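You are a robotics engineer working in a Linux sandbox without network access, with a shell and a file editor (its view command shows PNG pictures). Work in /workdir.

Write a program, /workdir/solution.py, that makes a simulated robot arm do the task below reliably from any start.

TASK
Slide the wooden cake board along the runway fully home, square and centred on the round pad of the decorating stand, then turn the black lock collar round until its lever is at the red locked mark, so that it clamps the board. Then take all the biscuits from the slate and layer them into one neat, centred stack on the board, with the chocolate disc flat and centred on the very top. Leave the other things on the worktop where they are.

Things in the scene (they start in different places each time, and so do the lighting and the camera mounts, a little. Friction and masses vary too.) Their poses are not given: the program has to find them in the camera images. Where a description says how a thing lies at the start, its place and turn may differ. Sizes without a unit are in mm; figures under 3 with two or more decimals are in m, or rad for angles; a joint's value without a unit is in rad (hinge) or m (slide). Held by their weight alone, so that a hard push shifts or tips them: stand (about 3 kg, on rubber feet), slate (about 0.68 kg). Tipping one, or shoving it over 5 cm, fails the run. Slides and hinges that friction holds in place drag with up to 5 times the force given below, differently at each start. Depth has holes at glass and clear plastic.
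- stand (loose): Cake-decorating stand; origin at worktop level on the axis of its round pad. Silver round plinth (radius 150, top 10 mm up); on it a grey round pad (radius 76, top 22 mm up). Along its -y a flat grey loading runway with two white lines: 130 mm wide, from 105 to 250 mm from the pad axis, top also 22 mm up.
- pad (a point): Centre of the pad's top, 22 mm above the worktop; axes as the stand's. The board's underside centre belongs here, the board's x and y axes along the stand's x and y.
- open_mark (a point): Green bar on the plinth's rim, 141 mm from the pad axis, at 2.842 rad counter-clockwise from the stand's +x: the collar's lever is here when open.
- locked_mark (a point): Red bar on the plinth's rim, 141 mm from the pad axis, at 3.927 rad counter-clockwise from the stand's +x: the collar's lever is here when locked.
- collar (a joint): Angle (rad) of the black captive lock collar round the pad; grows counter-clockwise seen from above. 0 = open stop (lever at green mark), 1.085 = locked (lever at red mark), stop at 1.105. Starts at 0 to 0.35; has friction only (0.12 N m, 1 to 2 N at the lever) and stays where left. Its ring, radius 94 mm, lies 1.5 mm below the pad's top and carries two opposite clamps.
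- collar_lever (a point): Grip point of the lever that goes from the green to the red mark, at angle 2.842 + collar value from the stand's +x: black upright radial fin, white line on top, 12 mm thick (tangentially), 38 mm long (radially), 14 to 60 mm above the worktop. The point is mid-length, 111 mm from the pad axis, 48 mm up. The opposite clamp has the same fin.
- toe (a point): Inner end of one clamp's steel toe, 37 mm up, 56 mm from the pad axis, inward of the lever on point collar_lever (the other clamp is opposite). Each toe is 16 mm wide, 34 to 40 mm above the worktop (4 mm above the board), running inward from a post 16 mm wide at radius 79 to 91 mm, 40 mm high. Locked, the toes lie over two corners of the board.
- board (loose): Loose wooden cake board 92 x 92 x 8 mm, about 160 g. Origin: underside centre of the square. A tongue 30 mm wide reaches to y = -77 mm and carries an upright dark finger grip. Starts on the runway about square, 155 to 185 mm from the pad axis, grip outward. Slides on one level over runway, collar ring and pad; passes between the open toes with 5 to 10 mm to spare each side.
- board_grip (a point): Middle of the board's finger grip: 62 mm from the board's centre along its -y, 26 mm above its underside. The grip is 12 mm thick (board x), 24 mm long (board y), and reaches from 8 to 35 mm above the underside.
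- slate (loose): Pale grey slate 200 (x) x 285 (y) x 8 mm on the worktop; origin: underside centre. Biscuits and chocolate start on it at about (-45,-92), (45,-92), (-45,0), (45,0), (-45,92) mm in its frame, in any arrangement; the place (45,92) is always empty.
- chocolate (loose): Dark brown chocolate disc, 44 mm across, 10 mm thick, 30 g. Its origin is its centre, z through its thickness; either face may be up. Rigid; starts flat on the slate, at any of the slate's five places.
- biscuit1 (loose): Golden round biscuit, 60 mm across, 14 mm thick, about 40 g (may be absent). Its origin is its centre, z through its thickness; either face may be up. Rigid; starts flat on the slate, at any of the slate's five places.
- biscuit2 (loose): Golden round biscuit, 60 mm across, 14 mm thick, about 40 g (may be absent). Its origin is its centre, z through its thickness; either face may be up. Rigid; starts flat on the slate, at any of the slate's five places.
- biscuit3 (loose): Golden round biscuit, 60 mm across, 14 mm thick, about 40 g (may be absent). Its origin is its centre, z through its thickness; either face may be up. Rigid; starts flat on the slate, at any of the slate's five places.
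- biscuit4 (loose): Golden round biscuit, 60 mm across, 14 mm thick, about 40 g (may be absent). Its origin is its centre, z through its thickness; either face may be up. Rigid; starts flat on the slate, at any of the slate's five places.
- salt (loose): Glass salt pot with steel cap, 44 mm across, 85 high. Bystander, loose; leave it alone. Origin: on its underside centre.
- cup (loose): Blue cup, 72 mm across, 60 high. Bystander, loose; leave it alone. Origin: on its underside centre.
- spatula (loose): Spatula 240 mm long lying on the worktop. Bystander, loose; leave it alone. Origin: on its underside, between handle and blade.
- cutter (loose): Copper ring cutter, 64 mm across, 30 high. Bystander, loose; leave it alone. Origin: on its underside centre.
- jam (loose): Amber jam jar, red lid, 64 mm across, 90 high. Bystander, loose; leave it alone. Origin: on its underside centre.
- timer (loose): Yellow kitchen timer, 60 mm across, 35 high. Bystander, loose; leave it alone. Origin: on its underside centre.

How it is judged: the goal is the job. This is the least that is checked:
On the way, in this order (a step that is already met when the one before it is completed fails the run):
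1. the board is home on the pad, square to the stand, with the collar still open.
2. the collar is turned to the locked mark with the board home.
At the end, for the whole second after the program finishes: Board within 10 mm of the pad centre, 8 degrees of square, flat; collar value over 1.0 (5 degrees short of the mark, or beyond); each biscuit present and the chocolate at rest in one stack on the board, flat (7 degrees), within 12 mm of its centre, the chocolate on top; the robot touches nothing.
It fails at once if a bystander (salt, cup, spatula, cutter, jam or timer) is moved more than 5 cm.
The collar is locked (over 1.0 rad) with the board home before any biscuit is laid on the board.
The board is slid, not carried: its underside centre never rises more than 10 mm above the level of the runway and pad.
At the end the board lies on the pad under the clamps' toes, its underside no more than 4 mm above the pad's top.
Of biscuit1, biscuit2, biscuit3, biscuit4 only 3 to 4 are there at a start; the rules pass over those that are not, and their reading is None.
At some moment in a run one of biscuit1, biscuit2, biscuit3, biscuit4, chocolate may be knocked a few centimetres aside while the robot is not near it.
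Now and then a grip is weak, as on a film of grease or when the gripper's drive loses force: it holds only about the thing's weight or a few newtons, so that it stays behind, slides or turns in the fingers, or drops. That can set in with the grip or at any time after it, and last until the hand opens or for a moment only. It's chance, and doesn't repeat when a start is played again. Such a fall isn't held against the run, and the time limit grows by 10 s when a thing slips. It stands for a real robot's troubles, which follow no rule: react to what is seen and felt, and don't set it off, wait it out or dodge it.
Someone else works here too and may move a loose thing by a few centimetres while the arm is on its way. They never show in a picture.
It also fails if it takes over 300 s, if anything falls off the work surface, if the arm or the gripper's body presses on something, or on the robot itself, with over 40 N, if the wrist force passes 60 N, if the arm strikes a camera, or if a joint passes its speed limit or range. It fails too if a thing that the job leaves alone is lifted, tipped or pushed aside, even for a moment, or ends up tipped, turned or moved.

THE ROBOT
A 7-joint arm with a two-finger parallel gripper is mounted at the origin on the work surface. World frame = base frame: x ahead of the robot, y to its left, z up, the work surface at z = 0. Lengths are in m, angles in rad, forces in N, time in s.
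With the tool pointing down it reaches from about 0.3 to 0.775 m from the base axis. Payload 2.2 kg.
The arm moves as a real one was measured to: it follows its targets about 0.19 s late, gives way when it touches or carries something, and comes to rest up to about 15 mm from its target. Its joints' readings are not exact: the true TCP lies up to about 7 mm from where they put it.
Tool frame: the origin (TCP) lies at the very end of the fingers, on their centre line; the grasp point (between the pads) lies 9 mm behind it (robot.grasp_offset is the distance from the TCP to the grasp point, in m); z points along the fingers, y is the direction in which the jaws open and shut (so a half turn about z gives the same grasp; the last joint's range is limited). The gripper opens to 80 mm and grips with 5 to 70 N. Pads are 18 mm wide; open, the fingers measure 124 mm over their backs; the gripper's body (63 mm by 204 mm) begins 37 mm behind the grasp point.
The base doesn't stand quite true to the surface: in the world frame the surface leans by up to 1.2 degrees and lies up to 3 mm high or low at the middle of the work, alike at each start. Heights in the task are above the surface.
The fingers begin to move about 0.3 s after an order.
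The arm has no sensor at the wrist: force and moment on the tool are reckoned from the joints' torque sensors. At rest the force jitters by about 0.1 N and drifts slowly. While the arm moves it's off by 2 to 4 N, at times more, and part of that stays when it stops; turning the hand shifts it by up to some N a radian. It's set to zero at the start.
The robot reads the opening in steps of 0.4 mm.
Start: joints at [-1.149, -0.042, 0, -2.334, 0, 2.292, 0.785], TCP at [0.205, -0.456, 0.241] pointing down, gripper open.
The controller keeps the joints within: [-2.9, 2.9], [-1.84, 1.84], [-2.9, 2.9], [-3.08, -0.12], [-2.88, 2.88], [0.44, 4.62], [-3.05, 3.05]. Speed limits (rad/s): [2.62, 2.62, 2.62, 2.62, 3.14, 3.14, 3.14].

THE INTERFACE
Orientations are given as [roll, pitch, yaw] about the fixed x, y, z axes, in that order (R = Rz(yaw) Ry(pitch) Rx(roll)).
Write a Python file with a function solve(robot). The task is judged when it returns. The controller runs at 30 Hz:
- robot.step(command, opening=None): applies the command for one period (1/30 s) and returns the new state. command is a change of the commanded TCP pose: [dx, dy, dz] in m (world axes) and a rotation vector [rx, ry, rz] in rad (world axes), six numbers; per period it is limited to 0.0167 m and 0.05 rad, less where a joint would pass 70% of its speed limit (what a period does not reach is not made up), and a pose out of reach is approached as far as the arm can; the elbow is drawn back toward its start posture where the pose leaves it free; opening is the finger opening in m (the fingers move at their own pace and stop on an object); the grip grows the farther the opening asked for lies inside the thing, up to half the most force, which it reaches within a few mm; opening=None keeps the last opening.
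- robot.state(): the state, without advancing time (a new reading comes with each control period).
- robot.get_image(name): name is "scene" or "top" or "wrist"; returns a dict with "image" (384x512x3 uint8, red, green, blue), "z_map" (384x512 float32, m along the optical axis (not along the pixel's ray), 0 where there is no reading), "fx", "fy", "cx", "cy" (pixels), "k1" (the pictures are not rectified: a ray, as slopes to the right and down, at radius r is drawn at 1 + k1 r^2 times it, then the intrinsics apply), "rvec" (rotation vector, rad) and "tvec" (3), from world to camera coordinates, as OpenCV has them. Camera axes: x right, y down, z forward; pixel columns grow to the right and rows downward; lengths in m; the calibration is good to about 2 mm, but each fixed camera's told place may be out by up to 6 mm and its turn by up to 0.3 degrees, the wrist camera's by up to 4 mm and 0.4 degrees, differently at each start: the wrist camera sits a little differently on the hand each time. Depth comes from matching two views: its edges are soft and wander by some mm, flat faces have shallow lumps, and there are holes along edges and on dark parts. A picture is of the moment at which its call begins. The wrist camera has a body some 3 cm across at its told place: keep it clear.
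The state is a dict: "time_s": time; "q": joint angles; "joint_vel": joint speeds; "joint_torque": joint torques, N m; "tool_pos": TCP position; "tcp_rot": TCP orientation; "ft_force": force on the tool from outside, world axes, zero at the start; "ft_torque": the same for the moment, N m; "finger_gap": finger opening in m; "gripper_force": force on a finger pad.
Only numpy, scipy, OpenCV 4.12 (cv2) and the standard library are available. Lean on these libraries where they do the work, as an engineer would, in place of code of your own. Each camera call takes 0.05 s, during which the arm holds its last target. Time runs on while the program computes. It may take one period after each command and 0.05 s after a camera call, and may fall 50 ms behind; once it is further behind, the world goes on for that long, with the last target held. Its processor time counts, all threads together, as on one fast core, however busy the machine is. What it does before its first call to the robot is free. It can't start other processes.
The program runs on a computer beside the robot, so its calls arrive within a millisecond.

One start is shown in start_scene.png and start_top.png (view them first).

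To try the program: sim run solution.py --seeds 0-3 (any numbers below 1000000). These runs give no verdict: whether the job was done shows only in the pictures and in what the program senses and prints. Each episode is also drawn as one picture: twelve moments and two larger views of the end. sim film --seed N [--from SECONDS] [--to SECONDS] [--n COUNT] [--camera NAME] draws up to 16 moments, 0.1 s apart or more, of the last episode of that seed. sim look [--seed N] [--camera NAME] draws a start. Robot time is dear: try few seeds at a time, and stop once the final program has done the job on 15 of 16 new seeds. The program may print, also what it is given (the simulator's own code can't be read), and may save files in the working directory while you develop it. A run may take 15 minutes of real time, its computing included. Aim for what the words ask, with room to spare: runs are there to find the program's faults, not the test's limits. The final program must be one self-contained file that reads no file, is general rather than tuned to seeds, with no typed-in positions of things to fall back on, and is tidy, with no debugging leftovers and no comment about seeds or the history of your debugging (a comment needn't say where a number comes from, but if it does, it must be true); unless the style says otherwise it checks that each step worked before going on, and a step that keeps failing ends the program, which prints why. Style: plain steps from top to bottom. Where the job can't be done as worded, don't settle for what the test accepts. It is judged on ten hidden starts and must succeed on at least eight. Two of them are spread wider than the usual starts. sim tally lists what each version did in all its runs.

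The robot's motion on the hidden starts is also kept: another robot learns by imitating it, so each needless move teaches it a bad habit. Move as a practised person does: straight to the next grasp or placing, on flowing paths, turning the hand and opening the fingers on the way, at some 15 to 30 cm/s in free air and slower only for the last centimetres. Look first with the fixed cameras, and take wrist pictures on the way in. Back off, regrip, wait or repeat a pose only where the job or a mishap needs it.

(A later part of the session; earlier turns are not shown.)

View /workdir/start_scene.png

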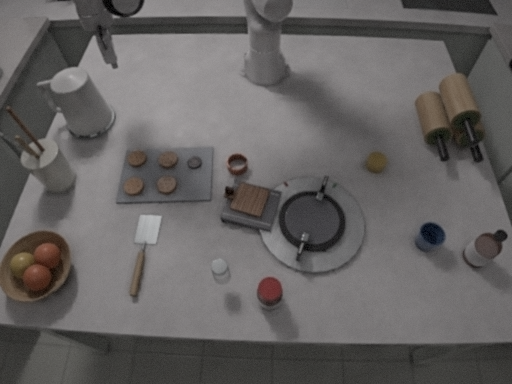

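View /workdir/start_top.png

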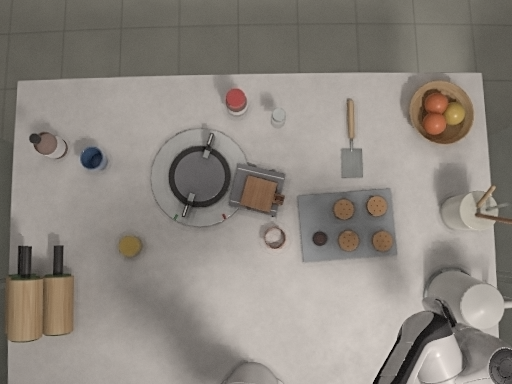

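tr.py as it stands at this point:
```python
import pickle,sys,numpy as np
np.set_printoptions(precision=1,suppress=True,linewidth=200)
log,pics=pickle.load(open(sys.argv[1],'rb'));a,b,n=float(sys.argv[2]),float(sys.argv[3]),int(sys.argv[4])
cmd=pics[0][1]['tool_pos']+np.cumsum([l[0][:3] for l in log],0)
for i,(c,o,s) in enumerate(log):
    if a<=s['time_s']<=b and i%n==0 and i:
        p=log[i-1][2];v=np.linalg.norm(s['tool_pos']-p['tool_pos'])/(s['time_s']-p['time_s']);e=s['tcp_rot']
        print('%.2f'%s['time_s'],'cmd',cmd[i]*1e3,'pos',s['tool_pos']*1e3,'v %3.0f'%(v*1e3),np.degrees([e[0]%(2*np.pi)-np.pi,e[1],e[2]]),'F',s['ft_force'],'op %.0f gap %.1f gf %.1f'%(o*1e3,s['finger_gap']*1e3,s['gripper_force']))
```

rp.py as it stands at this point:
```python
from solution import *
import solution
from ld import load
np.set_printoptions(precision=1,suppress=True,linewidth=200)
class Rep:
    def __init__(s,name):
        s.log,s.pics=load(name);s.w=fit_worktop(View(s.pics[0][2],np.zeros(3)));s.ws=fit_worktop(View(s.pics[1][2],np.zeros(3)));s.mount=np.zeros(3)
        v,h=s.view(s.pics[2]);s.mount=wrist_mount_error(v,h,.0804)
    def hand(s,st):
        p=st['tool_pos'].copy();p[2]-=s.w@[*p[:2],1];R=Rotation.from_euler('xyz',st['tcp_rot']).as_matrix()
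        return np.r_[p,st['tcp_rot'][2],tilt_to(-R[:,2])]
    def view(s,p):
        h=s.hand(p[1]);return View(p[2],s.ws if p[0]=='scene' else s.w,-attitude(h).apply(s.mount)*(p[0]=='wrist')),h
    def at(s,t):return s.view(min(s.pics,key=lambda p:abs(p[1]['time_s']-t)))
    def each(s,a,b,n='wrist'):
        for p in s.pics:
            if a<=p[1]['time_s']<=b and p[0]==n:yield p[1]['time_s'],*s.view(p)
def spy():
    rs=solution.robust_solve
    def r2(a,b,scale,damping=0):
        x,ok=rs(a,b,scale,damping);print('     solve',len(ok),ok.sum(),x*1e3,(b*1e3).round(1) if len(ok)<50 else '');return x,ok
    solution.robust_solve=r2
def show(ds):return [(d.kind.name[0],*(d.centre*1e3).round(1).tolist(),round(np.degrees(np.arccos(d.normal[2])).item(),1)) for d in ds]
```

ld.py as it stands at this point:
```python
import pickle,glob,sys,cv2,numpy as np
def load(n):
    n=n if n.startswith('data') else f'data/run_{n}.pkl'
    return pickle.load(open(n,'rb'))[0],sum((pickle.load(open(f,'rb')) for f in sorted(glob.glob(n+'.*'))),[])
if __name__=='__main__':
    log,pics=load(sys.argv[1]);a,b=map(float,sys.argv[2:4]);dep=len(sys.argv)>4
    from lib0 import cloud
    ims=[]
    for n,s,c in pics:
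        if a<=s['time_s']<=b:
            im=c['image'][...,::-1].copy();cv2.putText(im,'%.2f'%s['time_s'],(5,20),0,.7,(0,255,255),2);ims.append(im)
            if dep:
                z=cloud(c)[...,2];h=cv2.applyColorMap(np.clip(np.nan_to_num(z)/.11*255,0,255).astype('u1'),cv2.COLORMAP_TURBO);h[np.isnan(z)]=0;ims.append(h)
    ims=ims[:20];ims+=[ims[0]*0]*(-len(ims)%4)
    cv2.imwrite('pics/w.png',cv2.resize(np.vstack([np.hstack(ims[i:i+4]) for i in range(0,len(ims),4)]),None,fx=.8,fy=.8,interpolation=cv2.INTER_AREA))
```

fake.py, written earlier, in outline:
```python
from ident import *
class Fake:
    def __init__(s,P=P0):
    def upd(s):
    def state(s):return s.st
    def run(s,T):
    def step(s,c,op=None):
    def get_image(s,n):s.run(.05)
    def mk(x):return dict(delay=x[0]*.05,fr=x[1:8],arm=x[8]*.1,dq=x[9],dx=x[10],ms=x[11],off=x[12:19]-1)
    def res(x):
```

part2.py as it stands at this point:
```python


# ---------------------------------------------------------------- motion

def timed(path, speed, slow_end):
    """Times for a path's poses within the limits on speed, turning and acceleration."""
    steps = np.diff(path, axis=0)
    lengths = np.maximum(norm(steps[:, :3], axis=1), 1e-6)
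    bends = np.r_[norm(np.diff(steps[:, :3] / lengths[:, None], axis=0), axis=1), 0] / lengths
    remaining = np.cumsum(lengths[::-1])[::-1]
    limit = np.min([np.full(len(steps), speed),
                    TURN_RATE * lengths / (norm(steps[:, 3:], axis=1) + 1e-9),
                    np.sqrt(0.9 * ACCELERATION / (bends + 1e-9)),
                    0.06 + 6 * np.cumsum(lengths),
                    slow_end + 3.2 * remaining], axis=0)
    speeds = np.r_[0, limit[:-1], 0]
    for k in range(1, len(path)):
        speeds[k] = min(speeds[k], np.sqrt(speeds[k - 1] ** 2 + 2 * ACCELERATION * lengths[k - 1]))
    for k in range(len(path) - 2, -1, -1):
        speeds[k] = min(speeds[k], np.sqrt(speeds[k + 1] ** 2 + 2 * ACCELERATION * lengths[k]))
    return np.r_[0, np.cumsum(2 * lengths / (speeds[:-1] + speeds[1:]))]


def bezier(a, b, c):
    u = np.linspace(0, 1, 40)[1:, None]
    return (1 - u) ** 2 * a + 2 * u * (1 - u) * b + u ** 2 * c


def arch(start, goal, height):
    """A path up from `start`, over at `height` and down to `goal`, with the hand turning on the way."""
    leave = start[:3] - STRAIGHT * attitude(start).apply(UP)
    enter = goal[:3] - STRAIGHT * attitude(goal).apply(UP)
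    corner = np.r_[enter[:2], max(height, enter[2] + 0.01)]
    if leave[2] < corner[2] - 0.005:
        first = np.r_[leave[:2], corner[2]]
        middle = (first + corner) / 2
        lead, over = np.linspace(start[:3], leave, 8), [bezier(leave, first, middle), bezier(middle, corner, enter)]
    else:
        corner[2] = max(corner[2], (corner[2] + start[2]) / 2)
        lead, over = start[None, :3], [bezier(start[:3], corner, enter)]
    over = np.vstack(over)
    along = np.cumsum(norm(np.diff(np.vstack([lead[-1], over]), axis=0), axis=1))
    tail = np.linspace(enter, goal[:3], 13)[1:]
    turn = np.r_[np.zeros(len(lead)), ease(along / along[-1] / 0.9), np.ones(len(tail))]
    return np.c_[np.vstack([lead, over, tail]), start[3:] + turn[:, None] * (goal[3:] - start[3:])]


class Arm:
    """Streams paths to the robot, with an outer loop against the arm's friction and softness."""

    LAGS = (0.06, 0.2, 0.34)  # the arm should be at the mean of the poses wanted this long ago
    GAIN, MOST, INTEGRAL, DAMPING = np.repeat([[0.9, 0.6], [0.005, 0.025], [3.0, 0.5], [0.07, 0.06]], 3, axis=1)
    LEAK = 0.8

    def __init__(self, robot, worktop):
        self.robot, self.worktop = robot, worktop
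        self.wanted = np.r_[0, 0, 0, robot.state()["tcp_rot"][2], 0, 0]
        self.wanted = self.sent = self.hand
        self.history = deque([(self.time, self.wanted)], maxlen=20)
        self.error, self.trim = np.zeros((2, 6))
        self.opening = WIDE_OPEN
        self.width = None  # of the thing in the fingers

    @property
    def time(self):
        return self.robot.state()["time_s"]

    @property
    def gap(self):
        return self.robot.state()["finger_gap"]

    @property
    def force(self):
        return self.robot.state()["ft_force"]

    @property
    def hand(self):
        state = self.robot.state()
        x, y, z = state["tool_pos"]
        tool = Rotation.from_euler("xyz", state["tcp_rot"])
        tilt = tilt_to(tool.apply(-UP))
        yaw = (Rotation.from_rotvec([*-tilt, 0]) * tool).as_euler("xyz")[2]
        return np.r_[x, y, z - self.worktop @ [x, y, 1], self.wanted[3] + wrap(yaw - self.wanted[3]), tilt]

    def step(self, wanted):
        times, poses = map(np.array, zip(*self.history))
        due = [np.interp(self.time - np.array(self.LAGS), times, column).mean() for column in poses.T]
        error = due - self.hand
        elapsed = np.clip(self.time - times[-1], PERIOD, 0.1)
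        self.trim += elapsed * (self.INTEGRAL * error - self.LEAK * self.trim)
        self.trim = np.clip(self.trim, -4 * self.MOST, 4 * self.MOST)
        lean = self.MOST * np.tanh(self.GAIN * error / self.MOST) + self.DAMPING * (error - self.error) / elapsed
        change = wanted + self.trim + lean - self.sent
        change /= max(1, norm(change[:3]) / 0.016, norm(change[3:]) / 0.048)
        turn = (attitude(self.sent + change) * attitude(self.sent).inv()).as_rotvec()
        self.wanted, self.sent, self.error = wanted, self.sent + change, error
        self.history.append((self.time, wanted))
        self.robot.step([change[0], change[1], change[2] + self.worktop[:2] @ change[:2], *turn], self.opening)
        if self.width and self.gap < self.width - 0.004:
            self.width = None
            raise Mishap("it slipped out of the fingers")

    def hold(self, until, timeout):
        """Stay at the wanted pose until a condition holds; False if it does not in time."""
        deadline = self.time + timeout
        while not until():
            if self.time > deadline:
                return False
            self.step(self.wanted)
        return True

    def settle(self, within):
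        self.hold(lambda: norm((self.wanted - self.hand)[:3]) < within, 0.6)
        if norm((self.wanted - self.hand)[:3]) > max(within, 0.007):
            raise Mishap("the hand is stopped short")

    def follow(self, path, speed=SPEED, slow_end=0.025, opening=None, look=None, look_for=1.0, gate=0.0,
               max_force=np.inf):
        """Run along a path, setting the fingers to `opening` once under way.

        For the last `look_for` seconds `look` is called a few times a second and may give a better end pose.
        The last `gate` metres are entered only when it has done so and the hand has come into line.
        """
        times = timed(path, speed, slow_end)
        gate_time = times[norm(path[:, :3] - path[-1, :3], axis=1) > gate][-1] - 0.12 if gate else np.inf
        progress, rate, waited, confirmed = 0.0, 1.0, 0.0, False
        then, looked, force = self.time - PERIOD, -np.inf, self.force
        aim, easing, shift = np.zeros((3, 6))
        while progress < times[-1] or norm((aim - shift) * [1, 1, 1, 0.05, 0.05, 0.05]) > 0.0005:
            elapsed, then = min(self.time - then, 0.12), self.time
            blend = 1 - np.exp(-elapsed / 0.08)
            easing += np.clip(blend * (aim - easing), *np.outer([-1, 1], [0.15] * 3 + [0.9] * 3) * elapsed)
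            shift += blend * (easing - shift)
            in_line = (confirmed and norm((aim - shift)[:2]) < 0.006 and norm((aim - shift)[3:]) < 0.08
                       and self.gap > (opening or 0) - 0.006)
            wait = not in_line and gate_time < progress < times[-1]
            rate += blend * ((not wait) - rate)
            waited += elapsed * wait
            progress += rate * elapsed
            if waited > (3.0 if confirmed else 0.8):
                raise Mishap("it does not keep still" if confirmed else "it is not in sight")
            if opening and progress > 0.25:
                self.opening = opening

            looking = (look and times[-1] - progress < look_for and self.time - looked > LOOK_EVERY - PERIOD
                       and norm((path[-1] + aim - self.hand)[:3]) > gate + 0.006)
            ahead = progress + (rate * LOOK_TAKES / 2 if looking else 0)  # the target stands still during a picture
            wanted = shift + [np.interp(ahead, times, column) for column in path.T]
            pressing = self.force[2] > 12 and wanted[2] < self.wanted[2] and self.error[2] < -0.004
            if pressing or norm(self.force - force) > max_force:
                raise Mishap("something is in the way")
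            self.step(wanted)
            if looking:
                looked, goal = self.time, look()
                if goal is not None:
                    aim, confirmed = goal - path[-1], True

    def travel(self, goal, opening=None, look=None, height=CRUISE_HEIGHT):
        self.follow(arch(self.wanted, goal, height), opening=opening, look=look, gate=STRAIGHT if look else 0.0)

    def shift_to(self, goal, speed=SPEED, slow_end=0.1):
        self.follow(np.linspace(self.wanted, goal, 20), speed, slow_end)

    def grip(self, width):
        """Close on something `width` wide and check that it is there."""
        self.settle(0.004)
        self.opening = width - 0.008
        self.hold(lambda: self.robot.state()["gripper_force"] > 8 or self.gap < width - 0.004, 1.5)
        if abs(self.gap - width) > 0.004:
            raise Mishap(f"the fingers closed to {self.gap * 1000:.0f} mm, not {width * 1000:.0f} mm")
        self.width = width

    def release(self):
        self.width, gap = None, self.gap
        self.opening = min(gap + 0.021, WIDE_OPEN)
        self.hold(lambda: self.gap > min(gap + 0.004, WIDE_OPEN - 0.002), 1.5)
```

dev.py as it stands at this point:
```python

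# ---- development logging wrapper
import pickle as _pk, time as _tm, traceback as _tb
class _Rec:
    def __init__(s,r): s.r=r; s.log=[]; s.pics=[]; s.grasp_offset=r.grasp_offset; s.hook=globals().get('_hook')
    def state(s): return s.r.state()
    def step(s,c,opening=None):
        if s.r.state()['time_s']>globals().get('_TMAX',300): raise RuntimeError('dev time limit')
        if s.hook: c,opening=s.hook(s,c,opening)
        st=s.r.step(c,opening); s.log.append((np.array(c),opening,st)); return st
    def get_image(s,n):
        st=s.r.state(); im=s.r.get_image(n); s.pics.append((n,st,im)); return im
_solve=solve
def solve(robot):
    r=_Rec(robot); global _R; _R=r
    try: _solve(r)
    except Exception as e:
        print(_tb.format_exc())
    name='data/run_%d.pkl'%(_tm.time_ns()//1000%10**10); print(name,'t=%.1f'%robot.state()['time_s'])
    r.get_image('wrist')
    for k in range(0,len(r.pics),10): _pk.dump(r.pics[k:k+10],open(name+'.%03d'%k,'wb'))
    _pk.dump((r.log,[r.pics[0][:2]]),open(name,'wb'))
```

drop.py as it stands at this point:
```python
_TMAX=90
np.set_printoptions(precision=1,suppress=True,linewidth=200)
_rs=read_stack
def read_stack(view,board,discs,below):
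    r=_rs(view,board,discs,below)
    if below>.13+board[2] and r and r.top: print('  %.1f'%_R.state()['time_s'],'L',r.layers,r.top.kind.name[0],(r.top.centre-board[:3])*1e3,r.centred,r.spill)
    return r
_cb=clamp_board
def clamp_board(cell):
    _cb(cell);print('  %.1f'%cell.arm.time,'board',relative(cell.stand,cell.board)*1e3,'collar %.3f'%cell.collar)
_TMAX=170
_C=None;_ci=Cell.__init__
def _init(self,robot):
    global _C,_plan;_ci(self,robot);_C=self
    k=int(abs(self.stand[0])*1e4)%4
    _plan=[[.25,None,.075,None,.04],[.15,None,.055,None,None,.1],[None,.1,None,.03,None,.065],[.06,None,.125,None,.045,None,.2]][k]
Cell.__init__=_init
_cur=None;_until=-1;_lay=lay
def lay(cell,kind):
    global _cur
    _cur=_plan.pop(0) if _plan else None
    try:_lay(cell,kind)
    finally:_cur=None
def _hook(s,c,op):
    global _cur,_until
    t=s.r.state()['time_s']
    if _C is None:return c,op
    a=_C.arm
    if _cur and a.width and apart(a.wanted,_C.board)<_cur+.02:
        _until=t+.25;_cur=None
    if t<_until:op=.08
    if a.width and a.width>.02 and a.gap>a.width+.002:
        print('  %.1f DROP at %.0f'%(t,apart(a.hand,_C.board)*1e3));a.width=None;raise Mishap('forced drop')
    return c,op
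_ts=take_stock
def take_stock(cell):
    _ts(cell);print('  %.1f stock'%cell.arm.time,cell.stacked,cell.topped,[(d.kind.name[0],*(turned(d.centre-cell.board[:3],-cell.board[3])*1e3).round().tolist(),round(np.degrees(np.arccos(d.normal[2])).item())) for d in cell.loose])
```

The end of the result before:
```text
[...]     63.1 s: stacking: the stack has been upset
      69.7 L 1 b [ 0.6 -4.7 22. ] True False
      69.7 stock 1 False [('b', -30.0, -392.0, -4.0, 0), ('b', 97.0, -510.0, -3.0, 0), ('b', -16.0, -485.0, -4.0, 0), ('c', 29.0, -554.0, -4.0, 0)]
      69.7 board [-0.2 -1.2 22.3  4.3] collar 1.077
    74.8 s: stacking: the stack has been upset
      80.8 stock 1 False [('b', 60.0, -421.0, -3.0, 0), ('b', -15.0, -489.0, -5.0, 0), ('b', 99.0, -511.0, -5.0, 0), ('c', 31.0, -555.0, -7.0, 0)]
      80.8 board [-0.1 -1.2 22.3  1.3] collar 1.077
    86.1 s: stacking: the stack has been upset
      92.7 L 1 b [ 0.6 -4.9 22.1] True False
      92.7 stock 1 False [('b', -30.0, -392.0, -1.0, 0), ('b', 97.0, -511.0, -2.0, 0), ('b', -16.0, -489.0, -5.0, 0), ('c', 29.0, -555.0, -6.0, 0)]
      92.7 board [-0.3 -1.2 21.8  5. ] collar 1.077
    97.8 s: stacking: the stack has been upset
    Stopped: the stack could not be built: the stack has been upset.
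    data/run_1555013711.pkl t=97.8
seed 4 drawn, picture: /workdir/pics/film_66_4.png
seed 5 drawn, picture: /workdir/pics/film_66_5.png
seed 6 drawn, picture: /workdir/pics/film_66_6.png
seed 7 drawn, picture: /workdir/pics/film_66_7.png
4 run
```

```bash
cd /workdir; python3 tr.py data/run_1548054190.pkl 58.8 64 3 | cut -c1-150; cat > t10.py <<'E'
from rp import *
import sys
n,a,c=sys.argv[1],float(sys.argv[2]),float(sys.argv[3])
r=Rep(n);v,h=r.at(0);s=find_stand(v);b=np.r_[s[:2],.022,s[3]]
for t,v,h in r.each(a,c):
    b2=locate(v,BOARD,b);b=b if b2 is None else b2;s2=locate(v,STAND,s)
    ds=discs_close_up(v,b,b,.15);st=read_stack(v,b,ds,h[2]-.005)
    print('%.1f'%t,'hand',h*1e3,'board',b2 is not None and b*1e3,'stand',s2 is not None and s2[:2]*1e3,show(ds),st and (st.layers,st.centred,st.spill))
E
python3 t10.py 1548054190 55 65; echo;python3 t10.py 1572122492 60 76
python3 ld.py 1518295445 52 56.6; cp pics/w.png pics/w1.png; python3 ld.py 1572122492 26 30.5;  python3 -c "
import cv2,numpy as np
cv2.imwrite('pics/w.png',np.vstack([cv2.imread('pics/'+f) for f in('w1.png','w.png')]))"
```

View /workdir/pics/w.png

```text
58.92 cmd [581.  153.  162.8] pos [585.1 155.2 163. ] v  52 [-0.6  0.2 92.3] F [-4.8 -6.9 -1. ] op 80 gap 80.0 gf 0.0
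59.08 cmd [580.  151.9 150.4] pos [584.2 154.6 162.2] v   6 [-0.5  0.2 92.3] F [-3.6 -6.7 -0.1] op 80 gap 80.0 gf 0.0
59.17 cmd [581.4 151.9 130.4] pos [583.  153.6 159.9] v  46 [-0.3  0.3 92.2] F [-3.9 -7.4  1.2] op 80 gap 80.0 gf 0.0
59.33 cmd [584.4 152.   96.4] pos [580.4 152.2 143.9] v 153 [ 0.3  0.4 92.2] F [-5.9 -6.3  2.2] op 80 gap 80.0 gf 0.0
59.42 cmd [584.3 151.7  80.3] pos [580.8 152.2 124.7] v 212 [ 0.3  0.2 92.2] F [-4.8 -7.1  1.8] op 80 gap 80.0 gf 0.0
59.58 cmd [587.5 153.3  69.1] pos [579.4 151.4  90.9] v 223 [ 0.6  0.2 92.1] F [-6.1 -7.   1.6] op 80 gap 80.0 gf 0.0
59.67 cmd [589.3 154.3  66.3] pos [578.5 151.3  74.7] v 133 [ 0.7  0.2 92.1] F [-4.9 -8.1  0.4] op 80 gap 80.0 gf 0.0
59.77 cmd [588.5 154.1  61.6] pos [579.8 152.2  67. ] v  58 [ 0.6  0.1 92.2] F [-5.7 -7.3  0.7] op 80 gap 80.0 gf 0.0
59.88 cmd [588.3 154.   55.9] pos [581.4 153.2  64. ] v  28 [ 0.6  0.1 92.2] F [-4.6 -7.2  1.3] op 80 gap 80.0 gf 0.0
59.98 cmd [588.6 154.1  54.5] pos [582.1 153.7  61.2] v  31 [ 0.5  0.1 92.3] F [-4.2 -6.9  1.2] op 80 gap 80.0 gf 0.0
60.08 cmd [589.  154.3  56.3] pos [582.2 153.7  58.4] v  26 [ 0.5  0.1 92.3] F [-6.  -7.6  2. ] op 80 gap 80.0 gf 0.0
60.17 cmd [588.7 154.3  56.9] pos [582.6 153.7  57. ] v   8 [ 0.5  0.2 92.3] F [-4.9 -6.5  2.2] op 80 gap 80.0 gf 0.0
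60.27 cmd [588.  154.1  56. ] pos [583.2 153.8  57.3] v   9 [ 0.5  0.2 92.3] F [-6.1 -6.6  1.4] op 80 gap 80.0 gf 0.0
60.38 cmd [587.5 154.   56.1] pos [583.5 153.9  57.6] v   1 [ 0.4  0.2 92.3] F [-6.  -6.9  0.4] op 80 gap 80.0 gf 0.0
60.48 cmd [587.4 154.   56.3] pos [583.5 153.9  57.5] v   0 [ 0.4  0.2 92.3] F [-5.9 -6.6  0.3] op 80 gap 80.0 gf 0.0
60.58 cmd [587.2 153.9  56.3] pos [583.5 153.9  57.5] v   0 [ 0.4  0.2 92.3] F [-5.9 -6.6  0.2] op 80 gap 80.0 gf 0.0
60.67 cmd [586.9 153.9  56.4] pos [583.5 153.8  57.5] v   0 [ 0.4  0.2 92.3] F [-6.  -6.4  0.2] op 52 gap 80.0 gf 0.0
60.77 cmd [586.7 153.8  56.4] pos [583.5 153.8  57.5] v   0 [ 0.4  0.2 92.3] F [-5.9 -6.4  0.2] op 52 gap 80.0 gf 0.0
60.88 cmd [586.5 153.8  56.5] pos [583.5 153.8  57.5] v   0 [ 0.4  0.2 92.3] F [-5.8 -6.2  0.4] op 52 gap 80.0 gf 0.0
60.98 cmd [586.3 153.8  56.5] pos [583.5 153.8  57.5] v   0 [ 0.4  0.2 92.3] F [-5.8 -6.2  0.3] op 52 gap 73.7 gf 0.0
61.08 cmd [586.1 153.8  56.5] pos [583.5 153.8  57.5] v   0 [ 0.4  0.3 92.3] F [-5.8 -6.4  0.2] op 52 gap 64.2 gf 0.0
61.17 cmd [585.9 153.7  57.7] pos [583.5 153.8  57.5] v   0 [ 0.4  0.3 92.3] F [-5.6 -6.3 -0.1] op 52 gap 59.0 gf 35.0
61.27 cmd [585.7 153.7  64. ] pos [583.5 153.8  57.5] v   0 [ 0.4  0.3 92.3] F [-5.5 -6.4 -0.1] op 52 gap 59.0 gf 35.0
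61.38 cmd [585.5 153.7  81.1] pos [583.7 153.8  57.6] v   5 [ 0.4  0.2 92.3] F [-6.  -6.5 -0.6] op 52 gap 59.0 gf 35.0
61.48 cmd [583.5 153.3 105.6] pos [585.2 154.3  60.8] v  60 [ 0.1  0.2 92.3] F [-7.  -6.9 -2.8] op 52 gap 59.0 gf 35.0
61.58 cmd [578.9 152.8 128.6] pos [588.2 154.9  72.4] v 150 [-0.4  0.1 92.3] F [-5.5 -7.2 -2.8] op 52 gap 59.0 gf 35.0
61.67 cmd [578.5 153.6 141.9] pos [589.  154.9  93.1] v 234 [-0.3  0.2 92.3] F [-4.7 -6.  -2.2] op 52 gap 59.0 gf 35.0
61.77 cmd [576.3 153.7 142.8] pos [590.2 155.6 118.1] v 247 [-0.6  0.2 92.2] F [-5.6 -6.8 -1.1] op 52 gap 59.0 gf 35.0
61.92 cmd [578.2 155.4 139.6] pos [588.  156.6 142.1] v  95 [-0.8  0.1 92.3] F [-4.4 -6.6 -0.1] op 52 gap 59.0 gf 35.0
62.02 cmd [581.1 156.6 131.3] pos [585.3 157.  144.1] v  24 [-0.6  0.1 92.4] F [-4.8 -6.5 -0.4] op 52 gap 59.0 gf 35.0
62.17 cmd [585.2 155.9 102.9] pos [581.6 157.  136.5] v  69 [ 0.1  0.3 92.4] F [-4.  -7.1  1.6] op 52 gap 59.0 gf 35.0
62.27 cmd [586.2 153.8  84. ] pos [580.8 156.9 125.3] v 130 [ 0.4  0.3 92.4] F [-6.1 -7.2  3.2] op 52 gap 59.0 gf 35.0
62.38 cmd [585.3 152.9  74.6] pos [581.9 155.8 108. ] v 192 [ 0.2  0.2 92.3] F [-5.8 -6.3  1.3] op 52 gap 59.0 gf 35.0
62.52 cmd [589.4 154.4  71.9] pos [579.6 152.9  80.3] v 159 [ 0.8  0.4 92.3] F [-5.4 -6.7  0. ] op 52 gap 59.0 gf 35.0
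62.62 cmd [589.2 154.2  67.3] pos [579.9 152.8  70. ] v  77 [ 0.7  0.3 92.3] F [-5.7 -7.3 -0.1] op 52 gap 59.0 gf 35.0
62.73 cmd [589.1 154.2  60. ] pos [581.3 153.2  66. ] v  28 [ 0.6  0.3 92.3] F [-5.1 -7.1  1. ] op 52 gap 59.0 gf 35.0
62.83 cmd [589.4 154.5  58.7] pos [582.3 153.5  64.4] v  19 [ 0.5  0.3 92.3] F [-5.8 -7.1  1. ] op 52 gap 59.0 gf 35.0
62.92 cmd [589.5 154.5  59.6] pos [582.9 153.7  62.6] v  20 [ 0.5  0.2 92.3] F [-5.3 -7.2  0.9] op 52 gap 59.0 gf 35.0
63.02 cmd [589.8 154.6  60.6] pos [583.1 153.7  61. ] v  12 [ 0.5  0.2 92.3] F [-5.5 -7.1  1. ] op 52 gap 59.0 gf 35.0
63.12 cmd [589.4 154.6  60.4] pos [583.5 153.8  60.7] v   5 [ 0.5  0.2 92.3] F [-5.8 -7.2  1.2] op 52 gap 59.0 gf 35.0
63.23 cmd [588.8 154.5  60.1] pos [584.  154.   61.1] v   5 [ 0.4  0.2 92.3] F [-5.5 -7.4  0.6] op 52 gap 59.0 gf 35.0
63.33 cmd [588.8 154.5  60.2] pos [584.1 154.   61.1] v   0 [ 0.4  0.2 92.3] F [-5.5 -7.6  0.6] op 52 gap 59.0 gf 35.0
63.42 cmd [588.6 154.5  60.3] pos [584.1 154.   61.1] v   0 [ 0.4  0.2 92.3] F [-5.7 -7.7  0.4] op 52 gap 59.0 gf 35.0
63.52 cmd [588.4 154.4  60.3] pos [584.1 154.   61.1] v   0 [ 0.4  0.2 92.3] F [-5.5 -7.8  0.5] op 80 gap 59.0 gf 35.0
63.62 cmd [588.2 154.4  60.3] pos [584.1 154.   61.1] v   0 [ 0.4  0.2 92.3] F [-5.5 -7.7  0.5] op 80 gap 59.0 gf 35.0
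63.73 cmd [588.  154.4  60.4] pos [584.1 154.   61.1] v   0 [ 0.4  0.2 92.3] F [-5.6 -7.7  0.5] op 80 gap 59.0 gf 35.0
63.83 cmd [587.8 154.3  60.4] pos [584.1 154.   61.2] v   1 [ 0.4  0.2 92.3] F [-5.6 -7.7  0.8] op 80 gap 65.3 gf 0.0
63.98 cmd [587.6 154.3  65.5] pos [584.2 154.   61.2] v   0 [ 0.4  0.2 92.3] F [-5.8 -7.3  0.7] op 80 gap 78.0 gf 0.0
55.9 hand [ 541.5   89.2  134.4 1627.4   -3.8  -12.9] board [585.8 164.9  25.6 -89.9] stand [584.8 165.7] [('b', 584.7, 163.3, 47.6, 0.7), ('b', 541.6, 94.6, 143.5, 1.8)] (1, np.True_, np.False_)
56.2 hand [ 562.   125.8  143.5 1625.2    0.1  -14.4] board [586.7 164.5  25.9 -94. ] stand [585.3 164.7] [('b', 585.3, 162.7, 48.0, 0.7), ('b', 562.3, 131.2, 152.6, 1.9)] (1, np.True_, np.False_)
56.5 hand [ 576.7  151.6  106.9 1620.     5.3   10.4] board [586.5 165.1  26.6 -99.1] stand [585.5 165.1] [('b', 585.7, 163.6, 48.3, 0.7), ('b', 577.0, 156.9, 115.9, 0.3)] (1, np.True_, np.False_)
57.9 hand [ 584.9  154.4   56.5 1620.4   -2.5    7.9] board [586.6 165.9  26.2 -91.4] stand [585. 166.] [('b', 585.2, 159.9, 62.6, 0.7)] None
58.8 hand [ 588.2  155.9  153.8 1612.    -2.2  -13.7] board [587.4 163.9  26.3 -96.5] stand [585.8 164.3] [('b', 585.8, 158.0, 62.5, 0.9)] (2, np.False_, np.False_)
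58.9 hand [ 585.1  155.2  159.9 1611.4   -2.9  -11.3] board [587.5 164.1  26.5 -95.3] stand [586.  164.2] [('b', 586.0, 157.7, 62.6, 0.8)] (2, np.False_, np.False_)
59.2 hand [ 582.   153.1  154.8 1609.2   -5.9   -1.2] board [587.4 164.   26.4 -97.6] stand [585.9 164.4] [('b', 585.8, 157.5, 62.5, 0.5)] (2, np.False_, np.False_)
59.5 hand [ 580.6  151.9  106.4 1608.1   -3.7    6.5] board [586.8 165.2  26.5 -92.6] stand [585.5 165.3] [('b', 585.5, 158.9, 62.5, 0.8)] (2, np.False_, np.False_)
61.8 hand [ 590.4  156.   122.6 1610.    -1.9  -12.4] board [586.9 164.6  26.3 -99.8] stand [585.4 164.9] [('b', 590.7, 162.0, 130.7, 2.0)] None
62.1 hand [ 583.7  157.1  138.8 1612.7   -3.1   -6.6] board [587.2 164.3  26.4 -98.2] stand [585.8 164.7] [('b', 585.8, 163.1, 48.5, 0.7), ('b', 584.0, 163.1, 146.9, 1.4)] (1, np.True_, np.False_)
62.4 hand [ 581.9  155.8  104.9 1611.1   -4.5    4.1] board [586.6 165.   26.6 -99.9] stand [585.4 165.2] [('b', 582.2, 161.8, 113.0, 0.9)] None
63.8 hand [ 584.1  154.    58.1 1610.4   -4.1    7.2] board [586.4 166.   26.2 -90.9] stand [585.  165.9] [('b', 584.2, 160.1, 62.6, 0.7)] None
64.7 hand [ 588.5  155.2  154.5 1610.1   -1.9  -13.8] board [587.3 164.1  26.1 -96.4] stand [585.9 164.4] [('b', 585.2, 158.2, 62.5, 0.8)] (2, np.False_, np.False_)
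64.8 hand [ 585.3  154.4  160.1 1610.4   -2.9  -11.3] board [587.4 163.9  26.6 -93.2] stand [586.  164.3] [('b', 585.4, 158.1, 62.5, 0.7)] (2, np.False_, np.False_)

60.6 hand [ 650.7  154.8  147.5 1198.8    2.3   -7.2] board [ 648.4  161.2   33.8 -206.3] stand [646.8 163.2] [('b', 631.0, 139.3, 84.2, 1.2)] (3, np.False_, np.True_)
60.8 hand [ 650.   155.4  160.1 1200.3    0.6  -10.5] board [ 648.5  161.    34.2 -204.6] stand [646.8 163. ] [('b', 631.2, 139.5, 84.2, 1.3)] (3, np.False_, np.True_)
61.1 hand [ 641.4  150.6  151.4 1197.3   -6.7    8.5] board [ 648.4  161.1   34.2 -205.1] stand [646.8 163.1] [('b', 631.3, 139.4, 84.3, 1.3)] (3, np.False_, np.True_)
61.3 hand [ 627.4  137.   119.  1189.6  -11.6    8.5] board [ 647.8  162.1   33.8 -202.3] stand [646.5 164.4] [('b', 630.8, 140.3, 84.3, 1.3)] (3, np.False_, np.True_)
63.4 hand [ 635.3  138.4   95.5 1190.1   -1.2   -8.9] board [ 647.2  162.8   34.3 -200. ] stand [646.1 164.7] [('b', 637.3, 142.2, 103.9, 1.6)] None
63.7 hand [ 637.2  146.   142.1 1195.8    0.4  -14.9] board [ 648.   161.8   34.  -204.1] stand [646.2 163.5] [('b', 644.2, 157.7, 70.1, 0.7), ('b', 639.1, 149.7, 150.6, 2.1)] (2, np.False_, np.False_)
70.1 hand [645.4 157.2 163.1 593.5   3.9  12.9] board [ 648.   160.8   34.1 -204. ] stand [646.8 163.1] [('b', 645.1, 157.1, 70.4, 1.0)] (2, np.True_, np.False_)
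71.8 hand [ 505.8 -116.1  124.8  586.2   -4.3   10.9] board False stand False [] None
72.1 hand [ 472.2 -175.6  105.5  586.6   -1.2    4.4] board False stand False [] None
72.4 hand [ 451.7 -217.2   64.6  586.1   -2.3    9. ] board False stand False [] None
75.2 hand [584.5  36.5 136.9 594.7   6.5  -9.1] board False stand [644.8 164.9] [] None
75.5 hand [616.7 102.2 130.8 594.7   6.9  -7.3] board [ 647.2  161.8   34.  -202.7] stand [646.1 165.3] [('b', 643.7, 157.3, 69.7, 1.0), ('b', 618.9, 103.2, 139.8, 1.2)] (2, np.False_, np.False_)
```

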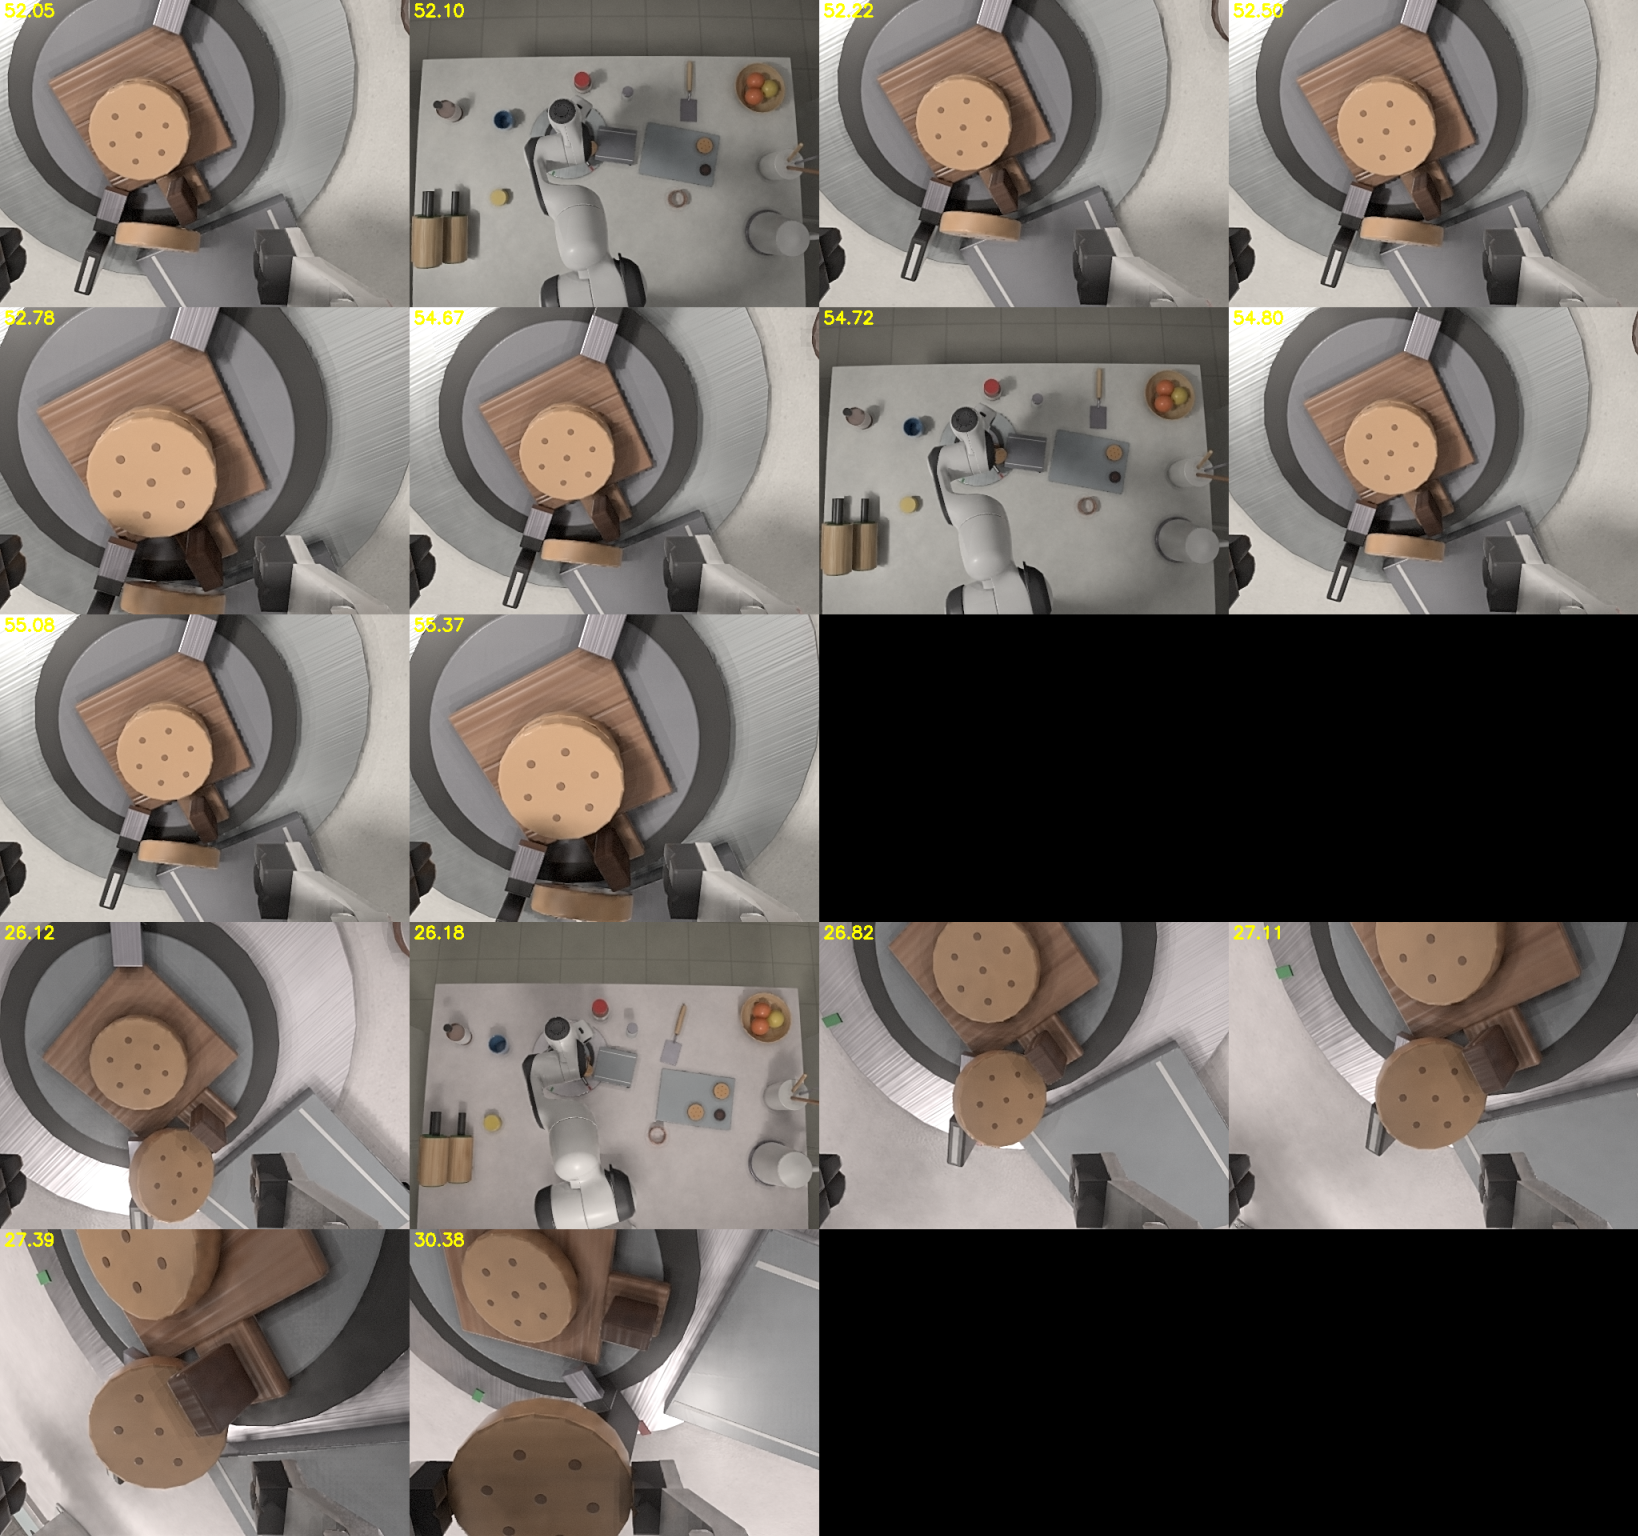

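```bash
cd /workdir; python3 - <<'E'
def rep(a,b):
    global s
    assert a in s,a
    s=s.replace(a,b)
s=open('part2.py').read()
rep("    leave = start[:3] - STRAIGHT * attitude(start).apply(UP)","    leave = start[:3] + STRAIGHT * UP")
rep("    LEAK = 0.8\n","    LEAK, CREEP = 0.8, 0.15  # per second: the trim fades, but a lasting one is taken over for good\n")
rep("        lean = self.MOST","        self.sent = self.sent - elapsed * self.CREEP * self.trim * [1, 1, 1, 0, 0, 0]\n        lean = self.MOST")
open('part2.py','w').write(s)
s=open('dev.py').read()
rep("st=s.r.step(c,opening); s.log.append((np.array(c),opening,st)); return st","st=s.r.step(c,opening); s.log.append((np.array(c),opening,st))\n        if s.hook: _after(s)\n        return st")
open('dev.py','w').write(s)
s=open('drop.py').read()
rep("    if a.width and a.width>.02","    return c,op\ndef _after(s):\n    a=_C.arm;t=a.time\n    if a.width and a.width>.02")
rep("raise Mishap('forced drop')\n    return c,op","raise Mishap('forced drop')")
open('drop.py','w').write(s)
E
cat > t11.py <<'E'
exec(open('part1.py').read());exec(open('part2.py').read())
from fake import Fake,pickle
P=pickle.load(open('P.pkl','rb'))
G=[[.57,0,.04,1.5],[.47,.2,.04,.1],[.45,-.25,.01,.6],[.62,.2,.04,.8],[.6,-.4,.01,.9],[.5,.3,.08,.8],[.38,-.15,.01,.5]]
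for lost in(0,.02):
  for cr in(0,.15,.3):
    Arm.CREEP=cr;r=Fake(P);st=r.step;r.step=lambda c,o:st(np.array(c));a=Arm(r,np.zeros(3));a.sent=a.sent+[0,lost,0,0,0,0];o=[]
    for p in G:
        p=np.r_[p,0,0];a.follow(arch(a.wanted,p,.135));E=[]
        for i in range(15):a.step(a.wanted);E.append(norm((a.wanted-a.hand)[:3])*1e3)
        o.append('%.1f/%.1f'%(E[4],E[-1]))
    print(lost,cr,o)
E
OPENBLAS_NUM_THREADS=1 python3 t11.py; sed -n '/^def next_disc/,$p' part3.py
```

```text
0 0 ['0.5/0.6', '1.2/0.9', '1.1/0.1', '0.8/0.8', '1.0/0.5', '1.6/0.6', '0.7/0.9']
0 0.15 ['0.3/1.0', '1.0/0.6', '1.2/0.4', '0.8/0.9', '1.0/0.7', '1.3/0.3', '0.6/1.0']
0 0.3 ['0.7/1.4', '0.9/0.5', '1.1/0.7', '0.9/1.1', '0.9/0.7', '1.1/0.3', '0.5/1.0']
0.02 0 ['4.2/3.0', '4.8/4.3', '2.4/3.6', '5.0/4.2', '2.7/3.3', '5.8/4.1', '2.7/2.7']
0.02 0.15 ['2.6/1.6', '2.4/2.1', '0.3/1.3', '1.5/1.5', '0.8/0.7', '1.6/0.6', '0.5/0.8']
0.02 0.3 ['1.8/1.3', '1.4/1.0', '0.9/0.8', '1.0/1.2', '0.9/0.7', '1.1/0.3', '0.5/1.0']
def next_disc(cell):
    """What lies amiss on the board comes first, from the top down; then biscuits; the chocolate last."""
    amiss = [disc for disc in cell.loose if apart(disc.centre, cell.board) < ON_BOARD]
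    if amiss:
        return max(amiss, key=lambda disc: disc.centre[2])
    if not cell.all_accounted_for():
        raise Mishap("a disc is missing")
    return min(cell.loose, key=lambda disc: (disc.kind is CHOCOLATE, apart(disc.centre, cell.board)))


def cruise_height(cell):
    return max(CRUISE_HEIGHT, cell.board[2] + BOARD_THICKNESS + cell.stacked * BISCUIT.thickness + 0.065)


def laying_yaw(cell):
    """The yaw nearest the hand's at which the fingers miss the toes and the board's grip."""
    return cell.stand[3] + np.clip(cell.arm.wanted[3] - cell.stand[3], 0.7, 1.75)


def pick(cell, disc):
    arm = cell.arm
    cell.loose = [other for other in cell.loose if other is not disc]
    rims = [other.centre + SPOKES * other.kind.radius for other in cell.loose]
    goal = grasp_pose(disc, np.vstack([cell.low_things, *rims]), cell.clutter, laying_yaw(cell), enough=0.010)
    on_stack = apart(disc.centre, cell.board) < 0.035

    def look_at_disc():
        nonlocal disc, goal
        view, hand = cell.wrist()
        for seen in discs_close_up(view, cell.board, disc.centre, 0.06):
            if seen.kind is disc.kind and (on_stack or not cell.stacked or apart(seen.centre, cell.board) > 0.01):
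                disc = seen
                goal = grasp_pose(disc, without_fingers(view, hand, arm.gap), cell.clutter, goal[3], enough=0.002)
                return goal

    over_it = apart(arm.wanted, goal) < 0.05 and apart(goal, cell.stand) > 0.15
    arm.travel(goal, opening_for(disc.kind), look_at_disc, goal[2] + 0.07 if over_it else cruise_height(cell))
    if disc.kind is CHOCOLATE and apart(goal, cell.board) > ON_BOARD:
        if any(seen.kind is BISCUIT for seen in discs_from_afar(cell.fixed("top"), cell.board)):
            raise Mishap("a biscuit has come off the stack")
    arm.grip(2 * disc.kind.radius)
    if len(cell.free_places) <= cell.stacked and apart(goal, cell.stand) > 0.2:
        cell.free_places.append(goal)


def lay(cell, kind):
    """Set the held disc on the board's centre, on top of what is stacked there."""
    arm = cell.arm
    yaw = laying_yaw(cell)
    held, droop, checked = np.array([0, 0, kind.thickness - TIP_GAP]), 0.0, False

    def place_pose():
        level = BOARD_THICKNESS + cell.stacked * BISCUIT.thickness
        return np.r_[cell.board[:3] + UP * (level + kind.thickness + droop) - turned(held, yaw), yaw, 0, 0]

    def look_at_stack():
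        nonlocal held, droop, checked
        view, hand = cell.wrist()
        stand_seen, board_seen = cell.track(view)
        if stand_seen and board_seen and apart(hand, cell.board) < 0.07 and not cell.board_home(slack=2.5):
            raise Mishap("the board is no longer home")
        to_tool = attitude(hand).inv()
        in_hand = fit_disc(view, kind, hand[:3] + attitude(hand).apply((held + [0.005, 0, 0]) * FLIP))
        if in_hand:
            held = to_tool.apply(in_hand.centre - hand[:3]) * FLIP
            droop = kind.radius * max(norm(to_tool.apply(in_hand.normal)[:2]) - 0.04, 0)
        stack = board_seen and read_stack(view, cell.board, discs_close_up(view, cell.board, cell.board, 0.035), hand[2] - 0.005)
        if stack:
            if not stack.centred or stack.spill or (stack.top and stack.top.kind is CHOCOLATE):
                raise Mishap("the stack has been upset")
            cell.stacked, checked = stack.layers, True
        if kind is CHOCOLATE and (cell.stacked < cell.biscuits or cell.loose_count(BISCUIT)):
            raise Mishap("a biscuit is still to come")
        return place_pose() if checked else None

    arm.travel(place_pose(), look=look_at_stack, height=cruise_height(cell))
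    arm.settle(0.002)
    arm.release()
    view, hand = cell.wrist()
    stack = read_stack(view, cell.board, discs_close_up(view, cell.board, cell.board, 0.035), np.inf)
    if not (stack and stack.centred and stack.layers == cell.stacked + 1):
        raise Mishap(f"the {kind.name} does not lie as it should")
    cell.stacked, cell.topped = cell.stacked + (kind is BISCUIT), kind is CHOCOLATE


def put_aside(cell):
    """Set the held disc down on a free place of the slate."""
    kind = BISCUIT if cell.arm.width > 2 * CHOCOLATE.radius else CHOCOLATE
    place = max(cell.free_places, key=lambda pose: min((apart(pose, disc.centre) for disc in cell.loose), default=0))
    cell.arm.travel(place, height=cruise_height(cell))
    cell.arm.settle(0.003)
    cell.arm.release()
    cell.loose.append(Disc(kind, place[:3] + UP * (kind.thickness - TIP_GAP), UP))


def inspect_stack(cell):
    """Rise over the board and count what is well stacked; give the discs nearby that are not."""
    arm = cell.arm
    goal = np.r_[cell.board[:2], cruise_height(cell) + 0.02, laying_yaw(cell), 0, 0]
    if apart(arm.wanted, goal) < 0.03:
        arm.shift_to(upright(np.r_[arm.wanted[:2], goal[2], arm.wanted[3]]))
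    else:
        arm.travel(goal, WIDE_OPEN)
    arm.settle(0.02)
    view, hand = cell.wrist()
    cell.track(view)
    discs = discs_close_up(view, cell.board, cell.board, 0.2)
    stack = read_stack(view, cell.board, discs, hand[2] - 0.005)
    if stack is None:
        raise Mishap("what lies on the board cannot be made out")
    strays = [disc for disc in discs if disc is not stack.top]
    cell.stacked, cell.topped = stack.layers, False
    if stack.top:
        hidden_fault = stack.spill and all(apart(disc.centre, cell.board) > ON_BOARD for disc in strays)
        too_early = stack.top.kind is CHOCOLATE and stack.layers <= cell.biscuits
        if not stack.centred or hidden_fault or too_early:
            cell.stacked -= 1
            strays.append(stack.top)
        elif stack.top.kind is CHOCOLATE:
            cell.stacked, cell.topped = stack.layers - 1, True
    cell.loose = [disc for disc in cell.loose if apart(disc.centre, cell.board) > 0.1]
    return strays


def take_stock(cell):
    """After a mishap, find every disc again: from here if possible, else from further back."""
    arm = cell.arm
    at_stand = apart(arm.hand, cell.board) < 0.13
    if arm.width:
        put_aside(cell)
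    arm.opening = max(arm.opening, min(arm.gap + 0.024, WIDE_OPEN))

    seen = []

    def from_here():
        if arm.wanted[2] < 0.09:
            arm.shift_to(np.r_[arm.wanted[:2], 0.09, arm.wanted[3:]])
        arm.hold(lambda: norm((arm.wanted - arm.hand)[:3]) < 0.01, 0.4)
        view, hand = cell.wrist()
        return [disc for disc in discs_close_up(view, cell.board, hand, 0.2) if apart(disc.centre, cell.board) > ON_BOARD]

    def from_clear():
        cell.stand_clear()
        return []

    def from_above_stand():
        return inspect_stack(cell)

    for look in ([] if at_stand else [from_here]) + [from_above_stand, from_clear]:
        seen = look() + seen
        for name in ("top", "scene"):
            seen += discs_from_afar(cell.fixed(name), cell.board)
            cell.note_loose(seen)
            if cell.all_accounted_for() or any(apart(disc.centre, cell.board) < ON_BOARD for disc in cell.loose):
                return


def build_stack(cell):
    reason = None
    for _ in range(2 * TRIES):
        try:
            if reason:
                take_stock(cell)
                clamp_board(cell)
            else:
                cell.note_loose(discs_from_afar(cell.fixed("top"), cell.board))
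            while cell.loose or not cell.topped:
                disc = next_disc(cell)
                pick(cell, disc)
                lay(cell, disc.kind)
                cell.note_loose(inspect_stack(cell) if cell.topped else discs_from_afar(cell.fixed("top"), cell.board))
            return
        except Mishap as mishap:
            print(f"{cell.arm.time:.1f} s: stacking: {mishap}")
            reason = mishap
    raise GiveUp(f"the stack could not be built: {reason}")


def solve(robot):
    try:
        cell = Cell(robot)
        clamp_board(cell)
        build_stack(cell)
        print(f"Done: board clamped, {cell.stacked} biscuits stacked, chocolate on top.")
    except GiveUp as reason:
        print(f"Stopped: {reason}.")
```

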